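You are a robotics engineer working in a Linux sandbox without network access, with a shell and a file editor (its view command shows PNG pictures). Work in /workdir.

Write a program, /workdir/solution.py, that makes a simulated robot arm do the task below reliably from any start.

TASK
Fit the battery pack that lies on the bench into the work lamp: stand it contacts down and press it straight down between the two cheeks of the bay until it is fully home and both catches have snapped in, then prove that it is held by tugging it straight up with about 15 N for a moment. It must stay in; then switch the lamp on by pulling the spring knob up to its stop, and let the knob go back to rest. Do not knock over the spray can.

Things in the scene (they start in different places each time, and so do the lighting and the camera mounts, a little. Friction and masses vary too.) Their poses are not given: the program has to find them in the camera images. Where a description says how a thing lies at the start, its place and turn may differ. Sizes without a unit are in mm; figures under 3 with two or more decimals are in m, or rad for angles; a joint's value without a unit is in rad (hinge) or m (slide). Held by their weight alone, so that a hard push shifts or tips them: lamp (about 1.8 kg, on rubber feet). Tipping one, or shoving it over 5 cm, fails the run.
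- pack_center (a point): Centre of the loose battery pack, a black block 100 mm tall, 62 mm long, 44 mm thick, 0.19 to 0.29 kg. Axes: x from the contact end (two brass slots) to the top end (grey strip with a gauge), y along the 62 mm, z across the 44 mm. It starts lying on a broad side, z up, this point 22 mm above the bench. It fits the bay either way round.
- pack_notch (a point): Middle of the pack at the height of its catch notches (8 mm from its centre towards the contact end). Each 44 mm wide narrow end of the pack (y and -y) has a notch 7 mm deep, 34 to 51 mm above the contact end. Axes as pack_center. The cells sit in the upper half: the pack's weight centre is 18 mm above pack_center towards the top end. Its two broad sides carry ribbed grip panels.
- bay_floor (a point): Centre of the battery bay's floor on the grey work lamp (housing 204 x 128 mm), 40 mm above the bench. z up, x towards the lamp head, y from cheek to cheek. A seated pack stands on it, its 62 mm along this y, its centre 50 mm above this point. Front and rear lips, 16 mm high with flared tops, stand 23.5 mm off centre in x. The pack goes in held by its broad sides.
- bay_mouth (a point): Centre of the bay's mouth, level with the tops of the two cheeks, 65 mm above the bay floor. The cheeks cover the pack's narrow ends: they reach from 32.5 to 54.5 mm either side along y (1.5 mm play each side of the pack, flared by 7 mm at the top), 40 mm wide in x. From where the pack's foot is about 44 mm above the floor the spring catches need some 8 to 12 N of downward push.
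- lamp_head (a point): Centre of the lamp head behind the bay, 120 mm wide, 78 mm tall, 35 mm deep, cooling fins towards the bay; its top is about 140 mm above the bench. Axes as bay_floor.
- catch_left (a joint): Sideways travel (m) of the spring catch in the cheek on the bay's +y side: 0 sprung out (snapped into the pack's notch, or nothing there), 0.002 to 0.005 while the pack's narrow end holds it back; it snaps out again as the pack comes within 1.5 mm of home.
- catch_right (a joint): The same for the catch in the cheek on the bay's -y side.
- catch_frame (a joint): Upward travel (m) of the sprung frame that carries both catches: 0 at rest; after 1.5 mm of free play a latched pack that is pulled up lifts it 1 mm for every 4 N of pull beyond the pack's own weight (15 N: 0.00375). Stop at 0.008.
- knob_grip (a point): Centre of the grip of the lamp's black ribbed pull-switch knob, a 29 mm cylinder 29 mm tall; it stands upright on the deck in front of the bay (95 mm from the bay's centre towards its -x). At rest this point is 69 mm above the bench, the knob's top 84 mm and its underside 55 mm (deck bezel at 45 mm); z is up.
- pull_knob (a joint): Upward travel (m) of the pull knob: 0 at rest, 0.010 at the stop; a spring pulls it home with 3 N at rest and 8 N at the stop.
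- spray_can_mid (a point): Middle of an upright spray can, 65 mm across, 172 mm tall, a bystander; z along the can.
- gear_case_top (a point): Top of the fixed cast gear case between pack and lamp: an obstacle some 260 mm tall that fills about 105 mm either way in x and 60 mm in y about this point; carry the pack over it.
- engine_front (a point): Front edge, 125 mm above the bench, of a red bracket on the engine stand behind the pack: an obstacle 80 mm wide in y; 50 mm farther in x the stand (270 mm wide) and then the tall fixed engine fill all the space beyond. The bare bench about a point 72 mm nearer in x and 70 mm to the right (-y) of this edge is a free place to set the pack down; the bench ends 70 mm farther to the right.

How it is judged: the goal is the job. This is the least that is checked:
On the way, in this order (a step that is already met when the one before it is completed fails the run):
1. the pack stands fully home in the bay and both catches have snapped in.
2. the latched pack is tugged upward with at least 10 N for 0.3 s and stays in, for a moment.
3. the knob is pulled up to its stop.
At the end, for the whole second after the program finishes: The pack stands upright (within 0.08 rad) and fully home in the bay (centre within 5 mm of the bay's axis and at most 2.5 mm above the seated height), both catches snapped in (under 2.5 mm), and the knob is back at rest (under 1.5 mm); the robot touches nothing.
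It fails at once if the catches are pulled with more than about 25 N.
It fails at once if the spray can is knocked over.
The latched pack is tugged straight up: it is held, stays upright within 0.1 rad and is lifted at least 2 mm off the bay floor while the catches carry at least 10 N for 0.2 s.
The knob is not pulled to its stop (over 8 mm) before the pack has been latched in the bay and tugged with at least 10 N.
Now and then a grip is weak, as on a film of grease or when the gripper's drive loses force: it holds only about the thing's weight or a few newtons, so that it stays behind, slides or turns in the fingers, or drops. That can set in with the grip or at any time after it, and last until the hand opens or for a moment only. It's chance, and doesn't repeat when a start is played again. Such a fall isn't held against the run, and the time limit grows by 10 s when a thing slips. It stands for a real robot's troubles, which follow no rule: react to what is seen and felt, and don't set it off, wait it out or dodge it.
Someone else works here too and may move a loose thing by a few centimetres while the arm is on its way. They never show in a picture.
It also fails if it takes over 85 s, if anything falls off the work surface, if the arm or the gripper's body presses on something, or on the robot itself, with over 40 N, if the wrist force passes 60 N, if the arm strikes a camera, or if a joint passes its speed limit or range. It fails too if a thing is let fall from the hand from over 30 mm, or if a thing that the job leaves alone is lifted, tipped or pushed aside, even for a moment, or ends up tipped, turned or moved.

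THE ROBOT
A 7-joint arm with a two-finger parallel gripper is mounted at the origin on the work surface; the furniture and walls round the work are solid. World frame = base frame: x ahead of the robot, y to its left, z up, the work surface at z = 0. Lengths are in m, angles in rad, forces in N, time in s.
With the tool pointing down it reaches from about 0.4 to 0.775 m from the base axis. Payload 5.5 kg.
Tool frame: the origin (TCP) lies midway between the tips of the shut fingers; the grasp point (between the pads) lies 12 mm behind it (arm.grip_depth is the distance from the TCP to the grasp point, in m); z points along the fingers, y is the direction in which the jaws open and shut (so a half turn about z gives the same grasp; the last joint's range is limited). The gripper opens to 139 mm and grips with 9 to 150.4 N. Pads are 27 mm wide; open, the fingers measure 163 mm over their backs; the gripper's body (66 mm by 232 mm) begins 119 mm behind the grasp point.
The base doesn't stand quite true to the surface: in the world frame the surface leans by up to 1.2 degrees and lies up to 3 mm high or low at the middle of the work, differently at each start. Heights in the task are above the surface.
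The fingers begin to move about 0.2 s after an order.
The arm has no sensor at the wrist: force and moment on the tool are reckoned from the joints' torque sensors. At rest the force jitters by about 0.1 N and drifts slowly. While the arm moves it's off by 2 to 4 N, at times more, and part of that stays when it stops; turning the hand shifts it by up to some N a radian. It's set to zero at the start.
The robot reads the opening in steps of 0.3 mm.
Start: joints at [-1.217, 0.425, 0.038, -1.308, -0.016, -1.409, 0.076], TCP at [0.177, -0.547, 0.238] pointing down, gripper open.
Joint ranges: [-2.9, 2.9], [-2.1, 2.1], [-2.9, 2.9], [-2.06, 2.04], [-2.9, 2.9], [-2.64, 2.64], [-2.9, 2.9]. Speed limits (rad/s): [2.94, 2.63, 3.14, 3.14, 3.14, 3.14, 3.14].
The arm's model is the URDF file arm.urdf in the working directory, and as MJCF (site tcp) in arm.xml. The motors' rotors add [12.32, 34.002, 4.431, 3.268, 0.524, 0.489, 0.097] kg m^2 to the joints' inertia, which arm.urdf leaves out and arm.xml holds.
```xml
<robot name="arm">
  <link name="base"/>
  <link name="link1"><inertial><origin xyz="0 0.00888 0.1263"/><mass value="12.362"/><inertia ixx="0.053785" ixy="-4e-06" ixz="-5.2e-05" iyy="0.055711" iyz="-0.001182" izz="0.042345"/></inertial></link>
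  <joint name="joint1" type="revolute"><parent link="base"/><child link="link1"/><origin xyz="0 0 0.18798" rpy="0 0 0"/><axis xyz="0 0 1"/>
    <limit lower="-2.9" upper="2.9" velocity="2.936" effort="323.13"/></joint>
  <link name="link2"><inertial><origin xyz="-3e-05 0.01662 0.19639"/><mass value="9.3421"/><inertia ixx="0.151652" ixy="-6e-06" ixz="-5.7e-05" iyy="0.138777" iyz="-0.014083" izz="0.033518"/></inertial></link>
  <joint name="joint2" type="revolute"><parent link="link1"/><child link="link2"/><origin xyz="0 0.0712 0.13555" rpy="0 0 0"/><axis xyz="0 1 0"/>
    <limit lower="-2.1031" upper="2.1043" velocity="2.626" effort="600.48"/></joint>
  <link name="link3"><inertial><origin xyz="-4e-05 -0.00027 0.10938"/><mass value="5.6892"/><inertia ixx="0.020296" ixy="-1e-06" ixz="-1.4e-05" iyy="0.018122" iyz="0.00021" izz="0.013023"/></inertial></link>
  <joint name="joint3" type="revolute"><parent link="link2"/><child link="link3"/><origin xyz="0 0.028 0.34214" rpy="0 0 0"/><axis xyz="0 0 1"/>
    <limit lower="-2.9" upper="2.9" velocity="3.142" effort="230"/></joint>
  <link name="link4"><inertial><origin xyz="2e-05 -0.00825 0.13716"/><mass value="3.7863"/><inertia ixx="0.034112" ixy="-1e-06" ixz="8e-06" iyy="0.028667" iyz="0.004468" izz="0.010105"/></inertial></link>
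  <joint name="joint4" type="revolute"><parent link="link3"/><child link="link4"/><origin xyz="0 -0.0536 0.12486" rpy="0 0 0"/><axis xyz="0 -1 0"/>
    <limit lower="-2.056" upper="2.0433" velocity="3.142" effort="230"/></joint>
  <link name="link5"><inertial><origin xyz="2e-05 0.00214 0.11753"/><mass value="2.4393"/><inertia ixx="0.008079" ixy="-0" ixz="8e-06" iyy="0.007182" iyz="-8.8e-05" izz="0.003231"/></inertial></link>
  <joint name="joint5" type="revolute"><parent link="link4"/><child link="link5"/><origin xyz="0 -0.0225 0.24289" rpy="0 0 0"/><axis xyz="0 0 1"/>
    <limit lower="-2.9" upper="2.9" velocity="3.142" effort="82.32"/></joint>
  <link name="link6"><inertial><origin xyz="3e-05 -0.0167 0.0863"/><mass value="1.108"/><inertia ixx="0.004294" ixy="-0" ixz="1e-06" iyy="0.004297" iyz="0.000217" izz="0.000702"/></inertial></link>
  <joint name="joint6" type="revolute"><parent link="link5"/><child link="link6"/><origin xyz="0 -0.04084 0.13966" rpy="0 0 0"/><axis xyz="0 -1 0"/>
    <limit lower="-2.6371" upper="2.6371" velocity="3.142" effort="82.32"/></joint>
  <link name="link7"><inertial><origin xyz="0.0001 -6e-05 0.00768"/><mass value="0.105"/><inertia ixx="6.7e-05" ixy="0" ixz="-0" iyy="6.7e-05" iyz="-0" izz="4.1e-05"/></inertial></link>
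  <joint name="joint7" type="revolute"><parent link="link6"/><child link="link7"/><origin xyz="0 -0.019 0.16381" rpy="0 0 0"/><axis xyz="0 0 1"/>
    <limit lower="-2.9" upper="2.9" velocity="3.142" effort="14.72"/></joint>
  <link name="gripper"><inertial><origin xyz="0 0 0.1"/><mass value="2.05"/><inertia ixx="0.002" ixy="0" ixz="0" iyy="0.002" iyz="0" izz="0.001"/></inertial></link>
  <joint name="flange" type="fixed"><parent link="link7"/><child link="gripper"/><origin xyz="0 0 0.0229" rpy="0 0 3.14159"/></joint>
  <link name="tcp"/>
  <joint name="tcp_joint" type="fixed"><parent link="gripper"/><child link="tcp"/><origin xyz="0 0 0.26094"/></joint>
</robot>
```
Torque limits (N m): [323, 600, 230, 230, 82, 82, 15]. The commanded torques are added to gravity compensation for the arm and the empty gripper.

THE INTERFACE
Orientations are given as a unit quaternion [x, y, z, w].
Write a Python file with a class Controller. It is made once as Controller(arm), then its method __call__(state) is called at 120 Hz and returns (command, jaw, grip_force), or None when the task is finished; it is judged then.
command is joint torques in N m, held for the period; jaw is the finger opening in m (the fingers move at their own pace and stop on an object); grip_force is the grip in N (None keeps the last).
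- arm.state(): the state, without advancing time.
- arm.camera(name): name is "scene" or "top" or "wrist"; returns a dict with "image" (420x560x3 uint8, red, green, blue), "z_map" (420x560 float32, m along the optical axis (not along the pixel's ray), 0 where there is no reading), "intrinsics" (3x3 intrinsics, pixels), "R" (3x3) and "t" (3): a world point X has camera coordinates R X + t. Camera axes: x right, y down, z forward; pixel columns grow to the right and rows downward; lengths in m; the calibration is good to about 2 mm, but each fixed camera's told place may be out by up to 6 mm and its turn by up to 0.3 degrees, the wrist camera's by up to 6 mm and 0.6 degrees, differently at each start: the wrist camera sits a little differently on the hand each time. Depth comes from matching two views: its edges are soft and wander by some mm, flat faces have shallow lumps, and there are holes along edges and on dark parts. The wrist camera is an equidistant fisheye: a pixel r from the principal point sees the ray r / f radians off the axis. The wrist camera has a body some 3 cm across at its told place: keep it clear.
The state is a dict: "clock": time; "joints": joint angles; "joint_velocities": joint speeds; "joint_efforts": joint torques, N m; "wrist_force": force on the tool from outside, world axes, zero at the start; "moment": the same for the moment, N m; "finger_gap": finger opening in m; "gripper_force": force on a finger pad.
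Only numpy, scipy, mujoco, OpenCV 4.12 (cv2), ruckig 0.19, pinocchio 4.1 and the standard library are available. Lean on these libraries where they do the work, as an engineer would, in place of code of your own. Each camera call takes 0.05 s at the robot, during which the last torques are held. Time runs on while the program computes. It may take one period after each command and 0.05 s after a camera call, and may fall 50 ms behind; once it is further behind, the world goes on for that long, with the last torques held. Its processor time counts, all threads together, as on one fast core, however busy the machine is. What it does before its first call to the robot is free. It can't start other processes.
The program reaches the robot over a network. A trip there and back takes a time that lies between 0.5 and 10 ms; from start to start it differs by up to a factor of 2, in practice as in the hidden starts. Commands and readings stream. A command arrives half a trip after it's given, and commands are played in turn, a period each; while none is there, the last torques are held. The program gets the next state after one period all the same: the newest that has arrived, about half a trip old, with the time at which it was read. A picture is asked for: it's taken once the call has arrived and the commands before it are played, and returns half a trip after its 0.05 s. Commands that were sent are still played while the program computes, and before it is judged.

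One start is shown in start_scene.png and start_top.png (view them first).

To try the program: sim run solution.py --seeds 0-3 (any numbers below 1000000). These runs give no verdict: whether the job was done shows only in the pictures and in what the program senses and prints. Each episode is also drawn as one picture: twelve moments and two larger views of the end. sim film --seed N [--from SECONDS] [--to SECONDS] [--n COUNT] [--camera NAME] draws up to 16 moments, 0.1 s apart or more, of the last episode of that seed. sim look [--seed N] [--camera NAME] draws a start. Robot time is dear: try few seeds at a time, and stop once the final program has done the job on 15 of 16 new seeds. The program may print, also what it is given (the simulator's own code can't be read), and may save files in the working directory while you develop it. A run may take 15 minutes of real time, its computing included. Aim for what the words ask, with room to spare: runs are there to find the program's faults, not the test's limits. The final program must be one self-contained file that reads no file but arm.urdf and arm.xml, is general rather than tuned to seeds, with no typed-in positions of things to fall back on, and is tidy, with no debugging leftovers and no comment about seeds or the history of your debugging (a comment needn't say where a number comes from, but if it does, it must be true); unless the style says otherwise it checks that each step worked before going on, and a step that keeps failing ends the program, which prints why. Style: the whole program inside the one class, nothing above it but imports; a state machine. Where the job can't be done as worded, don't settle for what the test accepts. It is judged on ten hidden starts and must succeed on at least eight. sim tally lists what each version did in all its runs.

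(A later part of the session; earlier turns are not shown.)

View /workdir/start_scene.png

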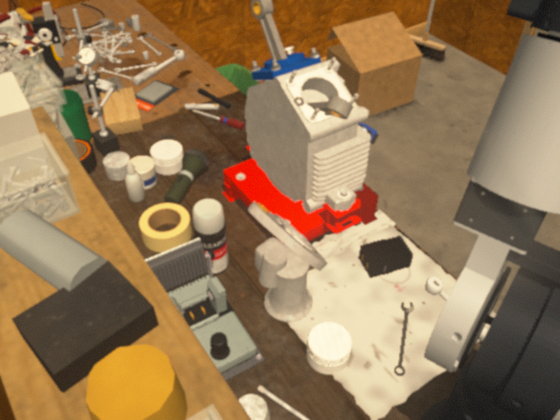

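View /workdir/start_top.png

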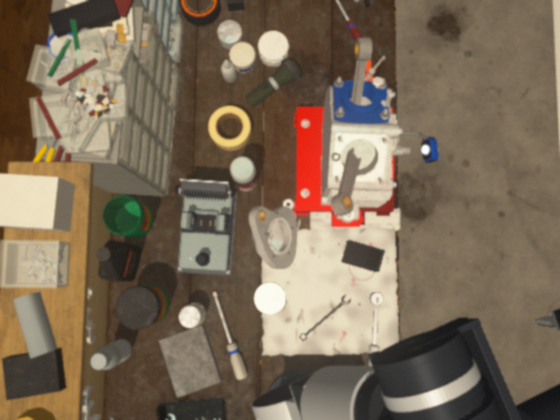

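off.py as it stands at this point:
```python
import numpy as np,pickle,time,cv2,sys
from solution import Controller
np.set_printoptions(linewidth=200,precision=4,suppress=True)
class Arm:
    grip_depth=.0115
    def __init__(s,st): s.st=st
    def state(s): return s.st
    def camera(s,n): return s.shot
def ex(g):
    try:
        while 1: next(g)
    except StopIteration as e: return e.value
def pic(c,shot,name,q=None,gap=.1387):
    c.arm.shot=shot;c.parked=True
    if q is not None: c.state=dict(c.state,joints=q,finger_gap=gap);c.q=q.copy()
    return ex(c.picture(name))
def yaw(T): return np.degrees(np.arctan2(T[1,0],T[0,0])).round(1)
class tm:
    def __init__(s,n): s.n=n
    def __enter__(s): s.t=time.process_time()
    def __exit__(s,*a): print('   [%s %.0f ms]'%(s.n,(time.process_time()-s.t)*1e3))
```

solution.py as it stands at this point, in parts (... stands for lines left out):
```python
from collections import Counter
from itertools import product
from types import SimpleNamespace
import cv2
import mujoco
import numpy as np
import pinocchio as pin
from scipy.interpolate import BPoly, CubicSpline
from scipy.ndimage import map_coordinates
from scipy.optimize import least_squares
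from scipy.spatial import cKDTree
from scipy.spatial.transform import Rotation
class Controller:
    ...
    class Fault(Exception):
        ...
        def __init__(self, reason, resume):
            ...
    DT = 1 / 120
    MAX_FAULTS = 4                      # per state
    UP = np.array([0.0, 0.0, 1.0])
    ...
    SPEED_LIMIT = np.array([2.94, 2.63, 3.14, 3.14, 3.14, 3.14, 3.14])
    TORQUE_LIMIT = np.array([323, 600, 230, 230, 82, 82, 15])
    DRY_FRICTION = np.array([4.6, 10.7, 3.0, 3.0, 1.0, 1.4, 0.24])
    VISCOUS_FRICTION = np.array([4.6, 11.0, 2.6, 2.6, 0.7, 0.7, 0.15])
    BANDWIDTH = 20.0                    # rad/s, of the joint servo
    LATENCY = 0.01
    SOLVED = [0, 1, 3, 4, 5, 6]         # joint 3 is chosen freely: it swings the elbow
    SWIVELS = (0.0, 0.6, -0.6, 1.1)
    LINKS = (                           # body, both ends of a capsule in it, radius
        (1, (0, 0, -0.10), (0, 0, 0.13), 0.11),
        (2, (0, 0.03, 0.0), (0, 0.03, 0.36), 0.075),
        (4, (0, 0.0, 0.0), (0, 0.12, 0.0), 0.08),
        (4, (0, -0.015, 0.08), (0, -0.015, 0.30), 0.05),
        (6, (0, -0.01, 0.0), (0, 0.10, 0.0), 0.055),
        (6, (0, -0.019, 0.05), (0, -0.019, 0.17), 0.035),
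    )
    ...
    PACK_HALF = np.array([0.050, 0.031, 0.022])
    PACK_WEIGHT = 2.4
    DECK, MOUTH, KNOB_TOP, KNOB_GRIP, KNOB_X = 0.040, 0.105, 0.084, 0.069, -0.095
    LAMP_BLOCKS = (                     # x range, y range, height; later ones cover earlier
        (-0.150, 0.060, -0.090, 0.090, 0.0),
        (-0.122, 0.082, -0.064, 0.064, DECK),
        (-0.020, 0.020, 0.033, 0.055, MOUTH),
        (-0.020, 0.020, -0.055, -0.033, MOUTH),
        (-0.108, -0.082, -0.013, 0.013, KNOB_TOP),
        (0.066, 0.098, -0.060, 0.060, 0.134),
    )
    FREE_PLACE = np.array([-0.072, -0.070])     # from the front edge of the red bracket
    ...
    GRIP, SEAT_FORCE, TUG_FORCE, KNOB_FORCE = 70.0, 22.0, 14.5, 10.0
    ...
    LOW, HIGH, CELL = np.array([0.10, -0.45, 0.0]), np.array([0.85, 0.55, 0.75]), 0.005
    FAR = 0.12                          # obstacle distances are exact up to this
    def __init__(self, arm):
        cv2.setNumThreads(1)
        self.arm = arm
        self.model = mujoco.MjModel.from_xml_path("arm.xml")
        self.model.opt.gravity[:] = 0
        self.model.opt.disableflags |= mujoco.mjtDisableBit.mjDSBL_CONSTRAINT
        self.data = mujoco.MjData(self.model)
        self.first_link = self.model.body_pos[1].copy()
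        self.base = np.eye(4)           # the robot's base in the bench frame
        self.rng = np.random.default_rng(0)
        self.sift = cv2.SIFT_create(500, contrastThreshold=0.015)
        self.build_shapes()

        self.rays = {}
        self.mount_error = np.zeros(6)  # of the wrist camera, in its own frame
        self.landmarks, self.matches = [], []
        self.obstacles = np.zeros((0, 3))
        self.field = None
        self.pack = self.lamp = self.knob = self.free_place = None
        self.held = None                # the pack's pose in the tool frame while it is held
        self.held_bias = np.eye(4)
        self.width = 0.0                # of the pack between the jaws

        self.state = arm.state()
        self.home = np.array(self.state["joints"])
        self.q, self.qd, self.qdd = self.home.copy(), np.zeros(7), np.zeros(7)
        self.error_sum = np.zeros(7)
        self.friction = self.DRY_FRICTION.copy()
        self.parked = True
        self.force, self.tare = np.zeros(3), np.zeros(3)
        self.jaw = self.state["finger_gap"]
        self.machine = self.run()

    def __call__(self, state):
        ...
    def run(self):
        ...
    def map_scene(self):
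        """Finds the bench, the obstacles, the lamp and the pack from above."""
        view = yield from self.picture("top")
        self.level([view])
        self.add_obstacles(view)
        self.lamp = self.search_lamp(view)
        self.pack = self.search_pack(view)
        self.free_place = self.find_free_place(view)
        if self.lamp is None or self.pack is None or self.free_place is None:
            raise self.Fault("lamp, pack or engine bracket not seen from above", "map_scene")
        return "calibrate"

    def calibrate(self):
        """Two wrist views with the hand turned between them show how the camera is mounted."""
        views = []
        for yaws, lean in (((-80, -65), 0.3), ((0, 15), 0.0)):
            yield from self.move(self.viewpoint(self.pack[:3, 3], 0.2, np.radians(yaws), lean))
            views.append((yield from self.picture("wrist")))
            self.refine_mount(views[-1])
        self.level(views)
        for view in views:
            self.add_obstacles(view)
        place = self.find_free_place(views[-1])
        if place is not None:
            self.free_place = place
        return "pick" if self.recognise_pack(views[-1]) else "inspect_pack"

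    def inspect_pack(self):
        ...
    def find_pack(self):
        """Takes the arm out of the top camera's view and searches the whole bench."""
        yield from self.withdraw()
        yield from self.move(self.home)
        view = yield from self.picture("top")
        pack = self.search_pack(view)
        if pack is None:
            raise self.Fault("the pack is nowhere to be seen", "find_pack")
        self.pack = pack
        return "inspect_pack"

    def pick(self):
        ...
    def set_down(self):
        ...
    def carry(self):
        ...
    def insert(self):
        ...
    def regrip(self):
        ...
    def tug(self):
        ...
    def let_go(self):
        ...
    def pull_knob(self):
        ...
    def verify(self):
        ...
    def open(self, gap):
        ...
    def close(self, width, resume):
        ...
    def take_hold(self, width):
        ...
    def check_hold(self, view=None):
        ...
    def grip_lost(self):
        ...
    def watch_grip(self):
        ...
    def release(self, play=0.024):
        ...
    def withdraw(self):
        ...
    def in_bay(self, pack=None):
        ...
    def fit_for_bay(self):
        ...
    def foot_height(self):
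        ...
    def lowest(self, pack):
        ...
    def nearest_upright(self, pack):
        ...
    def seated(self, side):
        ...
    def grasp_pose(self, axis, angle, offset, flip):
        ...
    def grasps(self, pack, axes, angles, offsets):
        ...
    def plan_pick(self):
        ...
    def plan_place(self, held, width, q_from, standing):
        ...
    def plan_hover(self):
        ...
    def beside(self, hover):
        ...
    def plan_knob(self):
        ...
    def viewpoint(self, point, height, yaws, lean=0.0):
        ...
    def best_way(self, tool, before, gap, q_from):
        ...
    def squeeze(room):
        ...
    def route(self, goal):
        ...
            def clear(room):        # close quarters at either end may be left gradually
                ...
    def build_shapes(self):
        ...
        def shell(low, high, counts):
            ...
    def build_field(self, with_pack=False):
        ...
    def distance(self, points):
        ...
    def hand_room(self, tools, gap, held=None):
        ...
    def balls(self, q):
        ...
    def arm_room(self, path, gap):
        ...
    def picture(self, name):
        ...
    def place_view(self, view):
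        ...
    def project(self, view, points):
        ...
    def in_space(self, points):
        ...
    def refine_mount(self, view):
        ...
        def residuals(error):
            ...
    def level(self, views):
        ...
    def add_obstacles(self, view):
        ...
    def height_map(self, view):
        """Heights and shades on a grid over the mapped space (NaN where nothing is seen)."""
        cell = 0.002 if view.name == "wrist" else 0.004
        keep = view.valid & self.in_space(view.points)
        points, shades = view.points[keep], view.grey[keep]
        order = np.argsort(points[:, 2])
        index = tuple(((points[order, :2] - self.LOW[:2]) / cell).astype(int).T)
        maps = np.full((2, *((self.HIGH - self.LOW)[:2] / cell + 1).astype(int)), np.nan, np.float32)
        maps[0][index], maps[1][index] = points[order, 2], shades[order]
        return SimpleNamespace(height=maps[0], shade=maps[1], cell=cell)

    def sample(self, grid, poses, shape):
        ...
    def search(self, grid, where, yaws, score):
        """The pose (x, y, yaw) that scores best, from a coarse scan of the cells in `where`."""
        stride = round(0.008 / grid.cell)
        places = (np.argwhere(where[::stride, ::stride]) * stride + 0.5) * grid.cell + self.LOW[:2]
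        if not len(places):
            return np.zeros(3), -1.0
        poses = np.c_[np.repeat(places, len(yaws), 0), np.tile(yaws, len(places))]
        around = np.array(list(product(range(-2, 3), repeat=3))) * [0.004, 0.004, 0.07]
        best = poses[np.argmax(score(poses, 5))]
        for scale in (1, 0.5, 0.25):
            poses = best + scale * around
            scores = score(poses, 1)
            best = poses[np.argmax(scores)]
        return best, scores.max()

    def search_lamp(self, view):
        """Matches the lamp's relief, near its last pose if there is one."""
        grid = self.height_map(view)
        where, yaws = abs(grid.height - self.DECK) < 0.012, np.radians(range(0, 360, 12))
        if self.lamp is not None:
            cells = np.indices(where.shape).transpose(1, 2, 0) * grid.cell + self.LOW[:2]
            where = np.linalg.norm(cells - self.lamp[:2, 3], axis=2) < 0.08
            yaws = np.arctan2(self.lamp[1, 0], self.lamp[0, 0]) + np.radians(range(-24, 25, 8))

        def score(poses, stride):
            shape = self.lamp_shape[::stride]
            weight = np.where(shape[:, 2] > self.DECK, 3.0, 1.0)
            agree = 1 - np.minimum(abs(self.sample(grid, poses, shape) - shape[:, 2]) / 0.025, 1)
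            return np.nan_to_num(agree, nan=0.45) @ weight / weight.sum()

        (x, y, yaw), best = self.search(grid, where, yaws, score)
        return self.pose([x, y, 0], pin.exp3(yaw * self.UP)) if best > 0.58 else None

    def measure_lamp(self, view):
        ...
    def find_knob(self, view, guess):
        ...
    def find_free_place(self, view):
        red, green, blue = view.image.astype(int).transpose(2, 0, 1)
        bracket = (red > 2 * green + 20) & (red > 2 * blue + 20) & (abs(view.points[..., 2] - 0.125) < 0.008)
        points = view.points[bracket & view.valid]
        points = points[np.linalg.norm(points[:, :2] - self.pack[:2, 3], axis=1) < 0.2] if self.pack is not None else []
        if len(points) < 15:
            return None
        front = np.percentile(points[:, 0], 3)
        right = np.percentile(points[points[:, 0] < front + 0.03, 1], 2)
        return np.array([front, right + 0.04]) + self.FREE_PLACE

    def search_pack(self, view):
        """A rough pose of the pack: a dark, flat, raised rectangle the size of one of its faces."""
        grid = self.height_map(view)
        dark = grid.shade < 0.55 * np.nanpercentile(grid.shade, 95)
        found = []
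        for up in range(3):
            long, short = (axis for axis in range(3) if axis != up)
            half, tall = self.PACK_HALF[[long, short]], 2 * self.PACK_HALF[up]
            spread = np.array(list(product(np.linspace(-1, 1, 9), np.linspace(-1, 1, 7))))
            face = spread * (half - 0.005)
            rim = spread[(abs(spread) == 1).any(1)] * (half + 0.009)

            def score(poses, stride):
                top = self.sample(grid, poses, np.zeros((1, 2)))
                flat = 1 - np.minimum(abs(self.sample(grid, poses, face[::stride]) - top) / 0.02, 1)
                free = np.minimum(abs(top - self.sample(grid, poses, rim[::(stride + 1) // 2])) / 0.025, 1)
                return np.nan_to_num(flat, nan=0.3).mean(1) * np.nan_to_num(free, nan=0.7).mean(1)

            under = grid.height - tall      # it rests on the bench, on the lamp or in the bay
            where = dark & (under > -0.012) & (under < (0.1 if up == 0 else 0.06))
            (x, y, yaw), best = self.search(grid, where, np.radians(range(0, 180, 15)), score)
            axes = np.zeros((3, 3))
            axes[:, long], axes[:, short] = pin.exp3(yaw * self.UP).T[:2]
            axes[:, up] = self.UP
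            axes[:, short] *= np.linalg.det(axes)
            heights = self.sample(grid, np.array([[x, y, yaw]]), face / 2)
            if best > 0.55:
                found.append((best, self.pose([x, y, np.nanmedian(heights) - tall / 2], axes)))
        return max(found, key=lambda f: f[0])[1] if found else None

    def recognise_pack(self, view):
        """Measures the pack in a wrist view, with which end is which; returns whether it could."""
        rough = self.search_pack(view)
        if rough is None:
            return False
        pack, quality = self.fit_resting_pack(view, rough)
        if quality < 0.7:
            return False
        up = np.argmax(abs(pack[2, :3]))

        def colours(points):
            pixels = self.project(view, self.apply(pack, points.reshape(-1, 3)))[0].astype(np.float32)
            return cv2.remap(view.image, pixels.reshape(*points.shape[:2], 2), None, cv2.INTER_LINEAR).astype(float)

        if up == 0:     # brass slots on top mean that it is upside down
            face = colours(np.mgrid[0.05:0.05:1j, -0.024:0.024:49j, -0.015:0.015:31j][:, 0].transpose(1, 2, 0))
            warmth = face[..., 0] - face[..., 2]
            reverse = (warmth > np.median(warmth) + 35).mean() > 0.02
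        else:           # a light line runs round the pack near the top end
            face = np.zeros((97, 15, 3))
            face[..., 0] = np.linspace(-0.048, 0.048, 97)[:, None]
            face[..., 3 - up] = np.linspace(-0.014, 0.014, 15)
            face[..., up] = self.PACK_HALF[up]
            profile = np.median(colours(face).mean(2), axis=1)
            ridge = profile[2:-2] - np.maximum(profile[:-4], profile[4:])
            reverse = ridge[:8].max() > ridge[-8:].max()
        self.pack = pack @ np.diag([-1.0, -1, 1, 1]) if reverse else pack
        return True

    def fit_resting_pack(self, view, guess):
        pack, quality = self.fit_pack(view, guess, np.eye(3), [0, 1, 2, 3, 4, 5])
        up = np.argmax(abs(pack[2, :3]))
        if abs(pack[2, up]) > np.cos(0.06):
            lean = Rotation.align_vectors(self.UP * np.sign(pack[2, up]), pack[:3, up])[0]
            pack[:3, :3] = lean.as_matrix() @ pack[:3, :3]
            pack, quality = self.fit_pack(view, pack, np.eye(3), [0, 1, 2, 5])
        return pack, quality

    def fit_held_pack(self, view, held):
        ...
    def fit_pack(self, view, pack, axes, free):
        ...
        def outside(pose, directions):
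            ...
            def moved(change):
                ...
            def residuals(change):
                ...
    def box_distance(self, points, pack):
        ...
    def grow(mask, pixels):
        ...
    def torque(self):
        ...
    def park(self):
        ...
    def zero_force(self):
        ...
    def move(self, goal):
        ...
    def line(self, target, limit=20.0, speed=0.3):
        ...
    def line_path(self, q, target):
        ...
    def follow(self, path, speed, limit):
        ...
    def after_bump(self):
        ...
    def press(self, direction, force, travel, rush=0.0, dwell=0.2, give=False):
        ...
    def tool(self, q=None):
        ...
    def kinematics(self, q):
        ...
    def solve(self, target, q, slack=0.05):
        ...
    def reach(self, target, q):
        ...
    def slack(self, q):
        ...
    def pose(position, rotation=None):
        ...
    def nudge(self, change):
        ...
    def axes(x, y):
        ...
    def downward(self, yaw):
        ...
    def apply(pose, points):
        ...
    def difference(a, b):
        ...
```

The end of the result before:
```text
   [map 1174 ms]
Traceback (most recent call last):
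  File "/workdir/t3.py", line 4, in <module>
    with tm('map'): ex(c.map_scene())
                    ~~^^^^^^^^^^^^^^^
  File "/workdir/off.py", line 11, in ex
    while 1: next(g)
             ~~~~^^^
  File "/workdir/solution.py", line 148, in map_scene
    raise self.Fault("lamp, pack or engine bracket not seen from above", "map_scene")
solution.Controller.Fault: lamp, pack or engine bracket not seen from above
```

```bash
cd /workdir; cat > t4.py <<'E'
from off import *
for k in range(6):
    d=pickle.load(open(f'data/g{k}.pkl','rb'));c=Controller(Arm(d['state']));c.arm.shot=d['top']
    s=c.search
    def s2(*a):
        with tm('s'): r=s(*a)
        print(r);return r
    c.search=s2
    try: ex(c.map_scene())
    except c.Fault: pass
    print(c.pack,c.free_place)
E
OMP_NUM_THREADS=1 python t4.py
```

```text
   [s 923 ms]
(array([ 0.52 ,  0.241, -0.035]), np.float64(0.6909711438525602))
   [s 4 ms]
(array([0.262 , 0.383 , 0.0343]), np.float32(0.8509484))
   [s 6 ms]
(array([0.59, 0.  , 0.  ]), np.float32(0.6029381))
   [s 8 ms]
(array([ 0.729 , -0.001 , -0.0175]), np.float32(0.6904211))
[[ 0.      0.9994 -0.0343  0.262 ]
 [ 0.      0.0343  0.9994  0.383 ]
 [ 1.      0.      0.      0.0933]
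 [ 0.      0.      0.      1.    ]] None
   [s 268 ms]
(array([0.475 , 0.28  , 5.9512]), np.float64(0.6671444561785003))
   [s 7 ms]
(array([0.277 , 0.377 , 0.0693]), np.float32(0.7800667))
   [s 11 ms]
(array([ 0.575 , -0.013 ,  0.0175]), np.float32(0.7253762))
   [s 12 ms]
(array([ 0.433 , -0.146 ,  1.0822]), np.float32(0.79667497))
[[ 0.4694 -0.883   0.      0.433 ]
 [ 0.883   0.4694  0.     -0.146 ]
 [ 0.      0.      1.      0.0205]
 [ 0.      0.      0.      1.    ]] [ 0.4071 -0.1705]
   [s 470 ms]
(array([0.478 , 0.234 , 6.1262]), np.float64(0.666110832786945))
   [s 8 ms]
(array([0.266 , 0.37  , 0.0875]), np.float32(0.8316991))
   [s 10 ms]
(array([ 0.647, -0.014, -0.035]), np.float32(0.5843308))
   [s 12 ms]
(array([ 0.392 , -0.177 ,  0.5586]), np.float32(0.8103567))
[[ 0.      0.9962 -0.0874  0.266 ]
 [ 0.      0.0874  0.9962  0.37  ]
 [ 1.      0.      0.      0.092 ]
 [ 0.      0.      0.      1.    ]] None
   [s 437 ms]
(array([0.508 , 0.217 , 5.9687]), np.float64(0.6810345568992147))
   [s 7 ms]
(array([0.262, 0.377, 0.   ]), np.float32(0.7544454))
   [s 8 ms]
(array([ 0.719 , -0.009 ,  0.0175]), np.float32(0.6234059))
   [s 12 ms]
(array([ 0.399 , -0.15  ,  0.8554]), np.float32(0.7703185))
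[[ 0.6559 -0.7548  0.      0.399 ]
 [ 0.7548  0.6559  0.     -0.15  ]
 [ 0.      0.      1.      0.0219]
 [ 0.      0.      0.      1.    ]] [ 0.4077 -0.1698]
   [s 758 ms]
(array([0.542 , 0.23  , 6.0212]), np.float64(0.6933397834929034))
   [s 4 ms]
(array([0.273, 0.376, 0.   ]), np.float32(0.816359))
   [s 5 ms]
(array([ 0.726, -0.014,  0.035]), np.float32(0.6870804))
   [s 8 ms]
(array([ 0.386 , -0.178 ,  0.4718]), np.float32(0.8503729))
[[ 0.8908 -0.4545  0.      0.386 ]
 [ 0.4545  0.8908  0.     -0.178 ]
 [ 0.      0.      1.      0.0213]
 [ 0.      0.      0.      1.    ]] [ 0.4047 -0.1716]
   [s 432 ms]
(array([0.461 , 0.28  , 5.9512]), np.float64(0.6562344262346037))
   [s 8 ms]
(array([ 0.265,  0.377, -0.07 ]), np.float32(0.78099316))
   [s 9 ms]
(array([ 0.719 , -0.008 ,  0.0175]), np.float32(0.62469995))
   [s 14 ms]
(array([ 0.722, -0.004,  0.   ]), np.float32(0.67297435))
[[ 0.      0.9976  0.0699  0.265 ]
 [ 0.     -0.0699  0.9976  0.377 ]
 [ 1.      0.      0.      0.0925]
 [ 0.      0.      0.      1.    ]] None
```

```bash
cd /workdir; python - <<'E'
s=open('solution.py').read()
def R(a,b):
    global s
    assert s.count(a)==1,(s.count(a),a); s=s.replace(a,b)
R("""        best = poses[np.argmax(score(poses, 5))]
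""","""        poses = poses[np.argsort(score(poses, 11))[-600:]]
        best = poses[np.argmax(score(poses, 1))]
""")
R("""        where, yaws = abs(grid.height - self.DECK) < 0.012, np.radians(range(0, 360, 12))
        if self.lamp is not None:
            cells = np.indices(where.shape).transpose(1, 2, 0) * grid.cell + self.LOW[:2]
            where = np.linalg.norm(cells - self.lamp[:2, 3], axis=2) < 0.08
""","""        if self.lamp is None:
            where = cv2.blur((abs(grid.height - self.DECK) < 0.015).astype(np.float32), (7, 7)) > 0.6
            yaws = np.radians(range(0, 360, 12))
        else:
            where = np.linalg.norm(grid.places - self.lamp[:2, 3], axis=2) < 0.08
""")
R("""points, shades = view.points[keep], view.grey[keep]""","""points, shades = view.points[keep], view.image[keep].max(1)""")
R("""        return SimpleNamespace(height=maps[0], shade=maps[1], cell=cell)""","""        places = (np.indices(maps[0].shape).transpose(1, 2, 0) + 0.5) * cell + self.LOW[:2]
        return SimpleNamespace(height=maps[0], shade=maps[1], places=places, cell=cell)""")
R("""(np.argwhere(where[::stride, ::stride]) * stride + 0.5) * grid.cell + self.LOW[:2]""","""grid.places[::stride, ::stride][where[::stride, ::stride]]""")
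a=s.index("    def search_pack");b=s.index("        up = np.argmax(abs(pack[2, :3]))\n\n        def colours")
s=s[:a]+'''    def search_pack(self, view):
        """Rough poses for the pack, best first: dark, flat, raised rectangles the size of a face."""
        grid = self.height_map(view)
        likely = grid.shade < 0.55 * np.nanpercentile(grid.shade, 95)
        if view.name == "wrist":
            likely &= np.linalg.norm(grid.places - self.pack[:2, 3], axis=2) < 0.12
        elif self.scenery is not None:
            likely &= grid.height > self.scenery + 0.015
        found = []
        for up in ([2] if self.pack is None else range(3)):     # it starts on a broad side
            long, short = (axis for axis in range(3) if axis != up)
            half, tall = self.PACK_HALF[[long, short]], 2 * self.PACK_HALF[up]
            spread = np.array(list(product(np.linspace(-1, 1, 9), np.linspace(-1, 1, 7))))
            face = spread * (half - 0.005)
            rim = spread[(abs(spread) == 1).any(1)] * (half + 0.009)

            def score(poses, stride):
                top = self.sample(grid, poses, np.zeros((1, 2)))
                flat = 1 - np.minimum(abs(self.sample(grid, poses, face[::stride // 4 + 1]) - top) / 0.02, 1)
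                free = np.minimum(abs(top - self.sample(grid, poses, rim)) / 0.025, 1)
                return np.nan_to_num(flat, nan=0.3).mean(1) * np.nan_to_num(free, nan=0.6).mean(1)

            under = grid.height - tall      # later it may also rest on the lamp or in the bay
            where = likely & (under > -0.012) & (under < (0.012 if self.pack is None else 0.1))
            (x, y, yaw), best = self.search(grid, where, np.radians(range(0, 180, 15)), score)
            if best > 0.5:
                axes = np.zeros((3, 3))
                axes[:, long], axes[:, short] = pin.exp3(yaw * self.UP).T[:2]
                axes[:, up] = self.UP
                axes[:, short] *= np.linalg.det(axes)
                top = np.nanmedian(self.sample(grid, np.array([[x, y, yaw]]), face / 2))
                found.append((best, self.pose([x, y, top - tall / 2], axes)))
        return [pose for _, pose in sorted(found, key=lambda f: -f[0])]

    def recognise_pack(self, view):
        """Measures the pack in a wrist view, with which end is which; returns whether it could."""
        for rough in self.search_pack(view):
            pack, quality = self.fit_resting_pack(view, rough)
            if quality > 0.8:
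                break
        else:
            return False
'''+s[b:]
R("""        self.pack = self.search_pack(view)
        self.free_place = self.find_free_place(view)
        if self.lamp is None or self.pack is None or self.free_place is None:
            raise self.Fault("lamp, pack or engine bracket not seen from above", "map_scene")
""","""        packs = self.search_pack(view)
        if self.lamp is None or not packs:
            raise self.Fault("the lamp or the pack is not seen from above", "map_scene")
        self.pack = packs[0]
        grid = self.height_map(view)
        grid.height[np.linalg.norm(grid.places - self.pack[:2, 3], axis=2) < 0.07] = 0
        self.scenery = np.nan_to_num(grid.height)
""")
R("""        place = self.find_free_place(views[-1])
        if place is not None:
            self.free_place = place
""","""        self.free_place = self.find_free_place(views[-1])
""")
R("""        pack = self.search_pack(view)
        if pack is None:
            raise self.Fault("the pack is nowhere to be seen", "find_pack")
        self.pack = pack
""","""        packs = self.search_pack(view)
        if not packs:
            raise self.Fault("the pack is nowhere to be seen", "find_pack")
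        self.pack = packs[0]
""")
R(""" < 0.2] if self.pack is not None else []
        if len(points) < 15:
            return None
""",""" < 0.2]
        if len(points) < 30:
            raise self.Fault("the engine stand's red bracket is not seen", "calibrate")
""")
R("""        self.field = None
""","""        self.field = self.scenery = None
""")
open('solution.py','w').write(s)
E
OMP_NUM_THREADS=1 python t3.py
```

```text
   [map 467 ms]
[ 0.411  -0.128   0.0202] 63.0 [0. 0. 1.] [0.52  0.241 0.   ] -2.0 None 56273
   [map 292 ms]
[ 0.432  -0.146   0.0207] 61.0 [0. 0. 1.] [0.475 0.28  0.   ] -19.0 None 58734
   [map 274 ms]
[ 0.392  -0.177   0.0213] 32.0 [0. 0. 1.] [0.478 0.234 0.   ] -9.0 None 59629
   [map 306 ms]
[ 0.399  -0.15    0.0219] 49.0 [0. 0. 1.] [0.508 0.217 0.   ] -18.0 None 58274
   [map 257 ms]
[ 0.386  -0.178   0.0213] 27.0 [0. 0. 1.] [0.542 0.23  0.   ] -15.0 None 58281
   [map 316 ms]
[ 0.393  -0.191   0.0221] 52.0 [0. 0. 1.] [0.461 0.28  0.   ] -19.0 None 55862
   [pic 38 ms]
   [mount 159 ms]
[0. 0. 0. 0. 0. 0.]
   [pic 22 ms]
   [mount 131 ms]
[ 0.0013 -0.0015 -0.0002  0.0026  0.0072 -0.0001]
   [pic 17 ms]
   [mount 86 ms]
[ 0.0035 -0.0041 -0.0004 -0.0004  0.0036  0.0015]
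   [pic 13 ms]
   [mount 135 ms]
[ 0.0039 -0.0033 -0.0004  0.001   0.0033  0.0021]
   [pic 24 ms]
   [mount 126 ms]
[ 0.0043 -0.0032 -0.0005  0.0013  0.0025  0.0036]
   [pic 17 ms]
   [mount 139 ms]
[ 0.0048 -0.0029 -0.0004  0.002   0.002   0.0042]
   [pic 27 ms]
   [mount 156 ms]
[ 0.005  -0.0027 -0.0004  0.0024  0.0018  0.0042]
   [pic 15 ms]
   [mount 167 ms]
[ 0.005  -0.0026 -0.0003  0.0025  0.0017  0.0041]
[[ 0.9998 -0.     -0.0191  0.    ]
 [-0.      1.     -0.0033  0.    ]
 [ 0.0191  0.0033  0.9998 -0.0114]
 [ 0.      0.      0.      1.    ]]
   [obst 28 ms]
True [ 0.4153 -0.1368  0.0205] -118.6 [-0. -0.  1.] [ 0.4009 -0.1785] 0.9997401922577293
   [rec 344 ms]
   [obst 22 ms]
True [ 0.4159 -0.1363  0.0205] -118.2 [-0. -0.  1.] [ 0.4008 -0.1787] 1.0
   [rec 372 ms]
   [obst 23 ms]
True [ 0.4168 -0.1353  0.0203] -120.4 [-0. -0.  1.] [ 0.4018 -0.1774] 0.9852670349907919
   [rec 317 ms]
True [0.5228 0.2306 0.0001] -0.3 [0.4267 0.2311 0.0827] 0.09608519205777825 [0.525 0.23  0.   ] -1.3
   [lamp 211 ms]
True [0.5221 0.2304 0.    ] -1.1 [0.4285 0.2322 0.0835] 0.09360217038176674 [0.524 0.23  0.   ] -0.1
   [lamp 216 ms]
True [0.5225 0.2303 0.    ] -1.7 [0.4277 0.2331 0.0834] 0.0948842642152343 [0.525 0.23  0.   ] -1.7
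   [lamp 208 ms]
True [0.5221 0.2302 0.0001] -1.6 [0.4281 0.2329 0.0833] 0.09405100159096222 [0.523 0.233 0.   ] 0.4
   [lamp 208 ms]
   [field 747 ms]
[0.415, -0.12] -95 the pack cannot be reached where it lies 0.07544671099999967
[0.415, -0.12] -110 the pack cannot be reached where it lies 0.07931649200000024
[0.415, -0.12] -130 the pack cannot be reached where it lies 0.0839736060000007
[0.415, -0.12] -155 the pack cannot be reached where it lies 0.1470670389999995
[0.415, -0.12] 180 the pack cannot be reached where it lies 0.13810467799999948
[0.415, -0.12] 90 the pack cannot be reached where it lies 0.07064494900000007
[0.415, -0.12] 0 the pack cannot be reached where it lies 0.09337366399999958
[0.39, -0.12] -95 the pack cannot be reached where it lies 0.07215237200000146
[0.39, -0.12] -110 the pack cannot be reached where it lies 0.1187713230000007
[0.39, -0.12] -130 the pack cannot be reached where it lies 0.07904393799999987
[0.39, -0.12] -155 the pack cannot be reached where it lies 0.11195251300000031
[0.39, -0.12] 180 the pack cannot be reached where it lies 0.29679361599999865
[0.39, -0.12] 90 the pack cannot be reached where it lies 0.07257320999999983
[0.39, -0.12] 0 the pack cannot be reached where it lies 0.06891492299999946
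Traceback (most recent call last):
  File "/workdir/t3.py", line 28, in <module>
    g=c.plan_pick();t=time.process_time()-t;p=c.plan_place(np.linalg.inv(g.pose),g.width,g.q,True);T=c.pack@g.pose
  File "/workdir/solution.py", line 503, in plan_pick
    if self.plan_place(np.linalg.inv(grasp.pose), grasp.width, grasp.q, standing):
       ~~~~~~~~~~~~~~~^^^^^^^^^^^^^^^^^^^^^^^^^^^^^^^^^^^^^^^^^^^^^^^^^^^^^^^^^^^
  File "/workdir/solution.py", line 513, in plan_place
    pack = self.pose([*self.free_place, self.PACK_HALF[0]], axes)
                     ^^^^^^^^^^^^^^^^^^^^^^^^^^^^^^^^^^^^^
TypeError: Value after * must be an iterable, not NoneType
```

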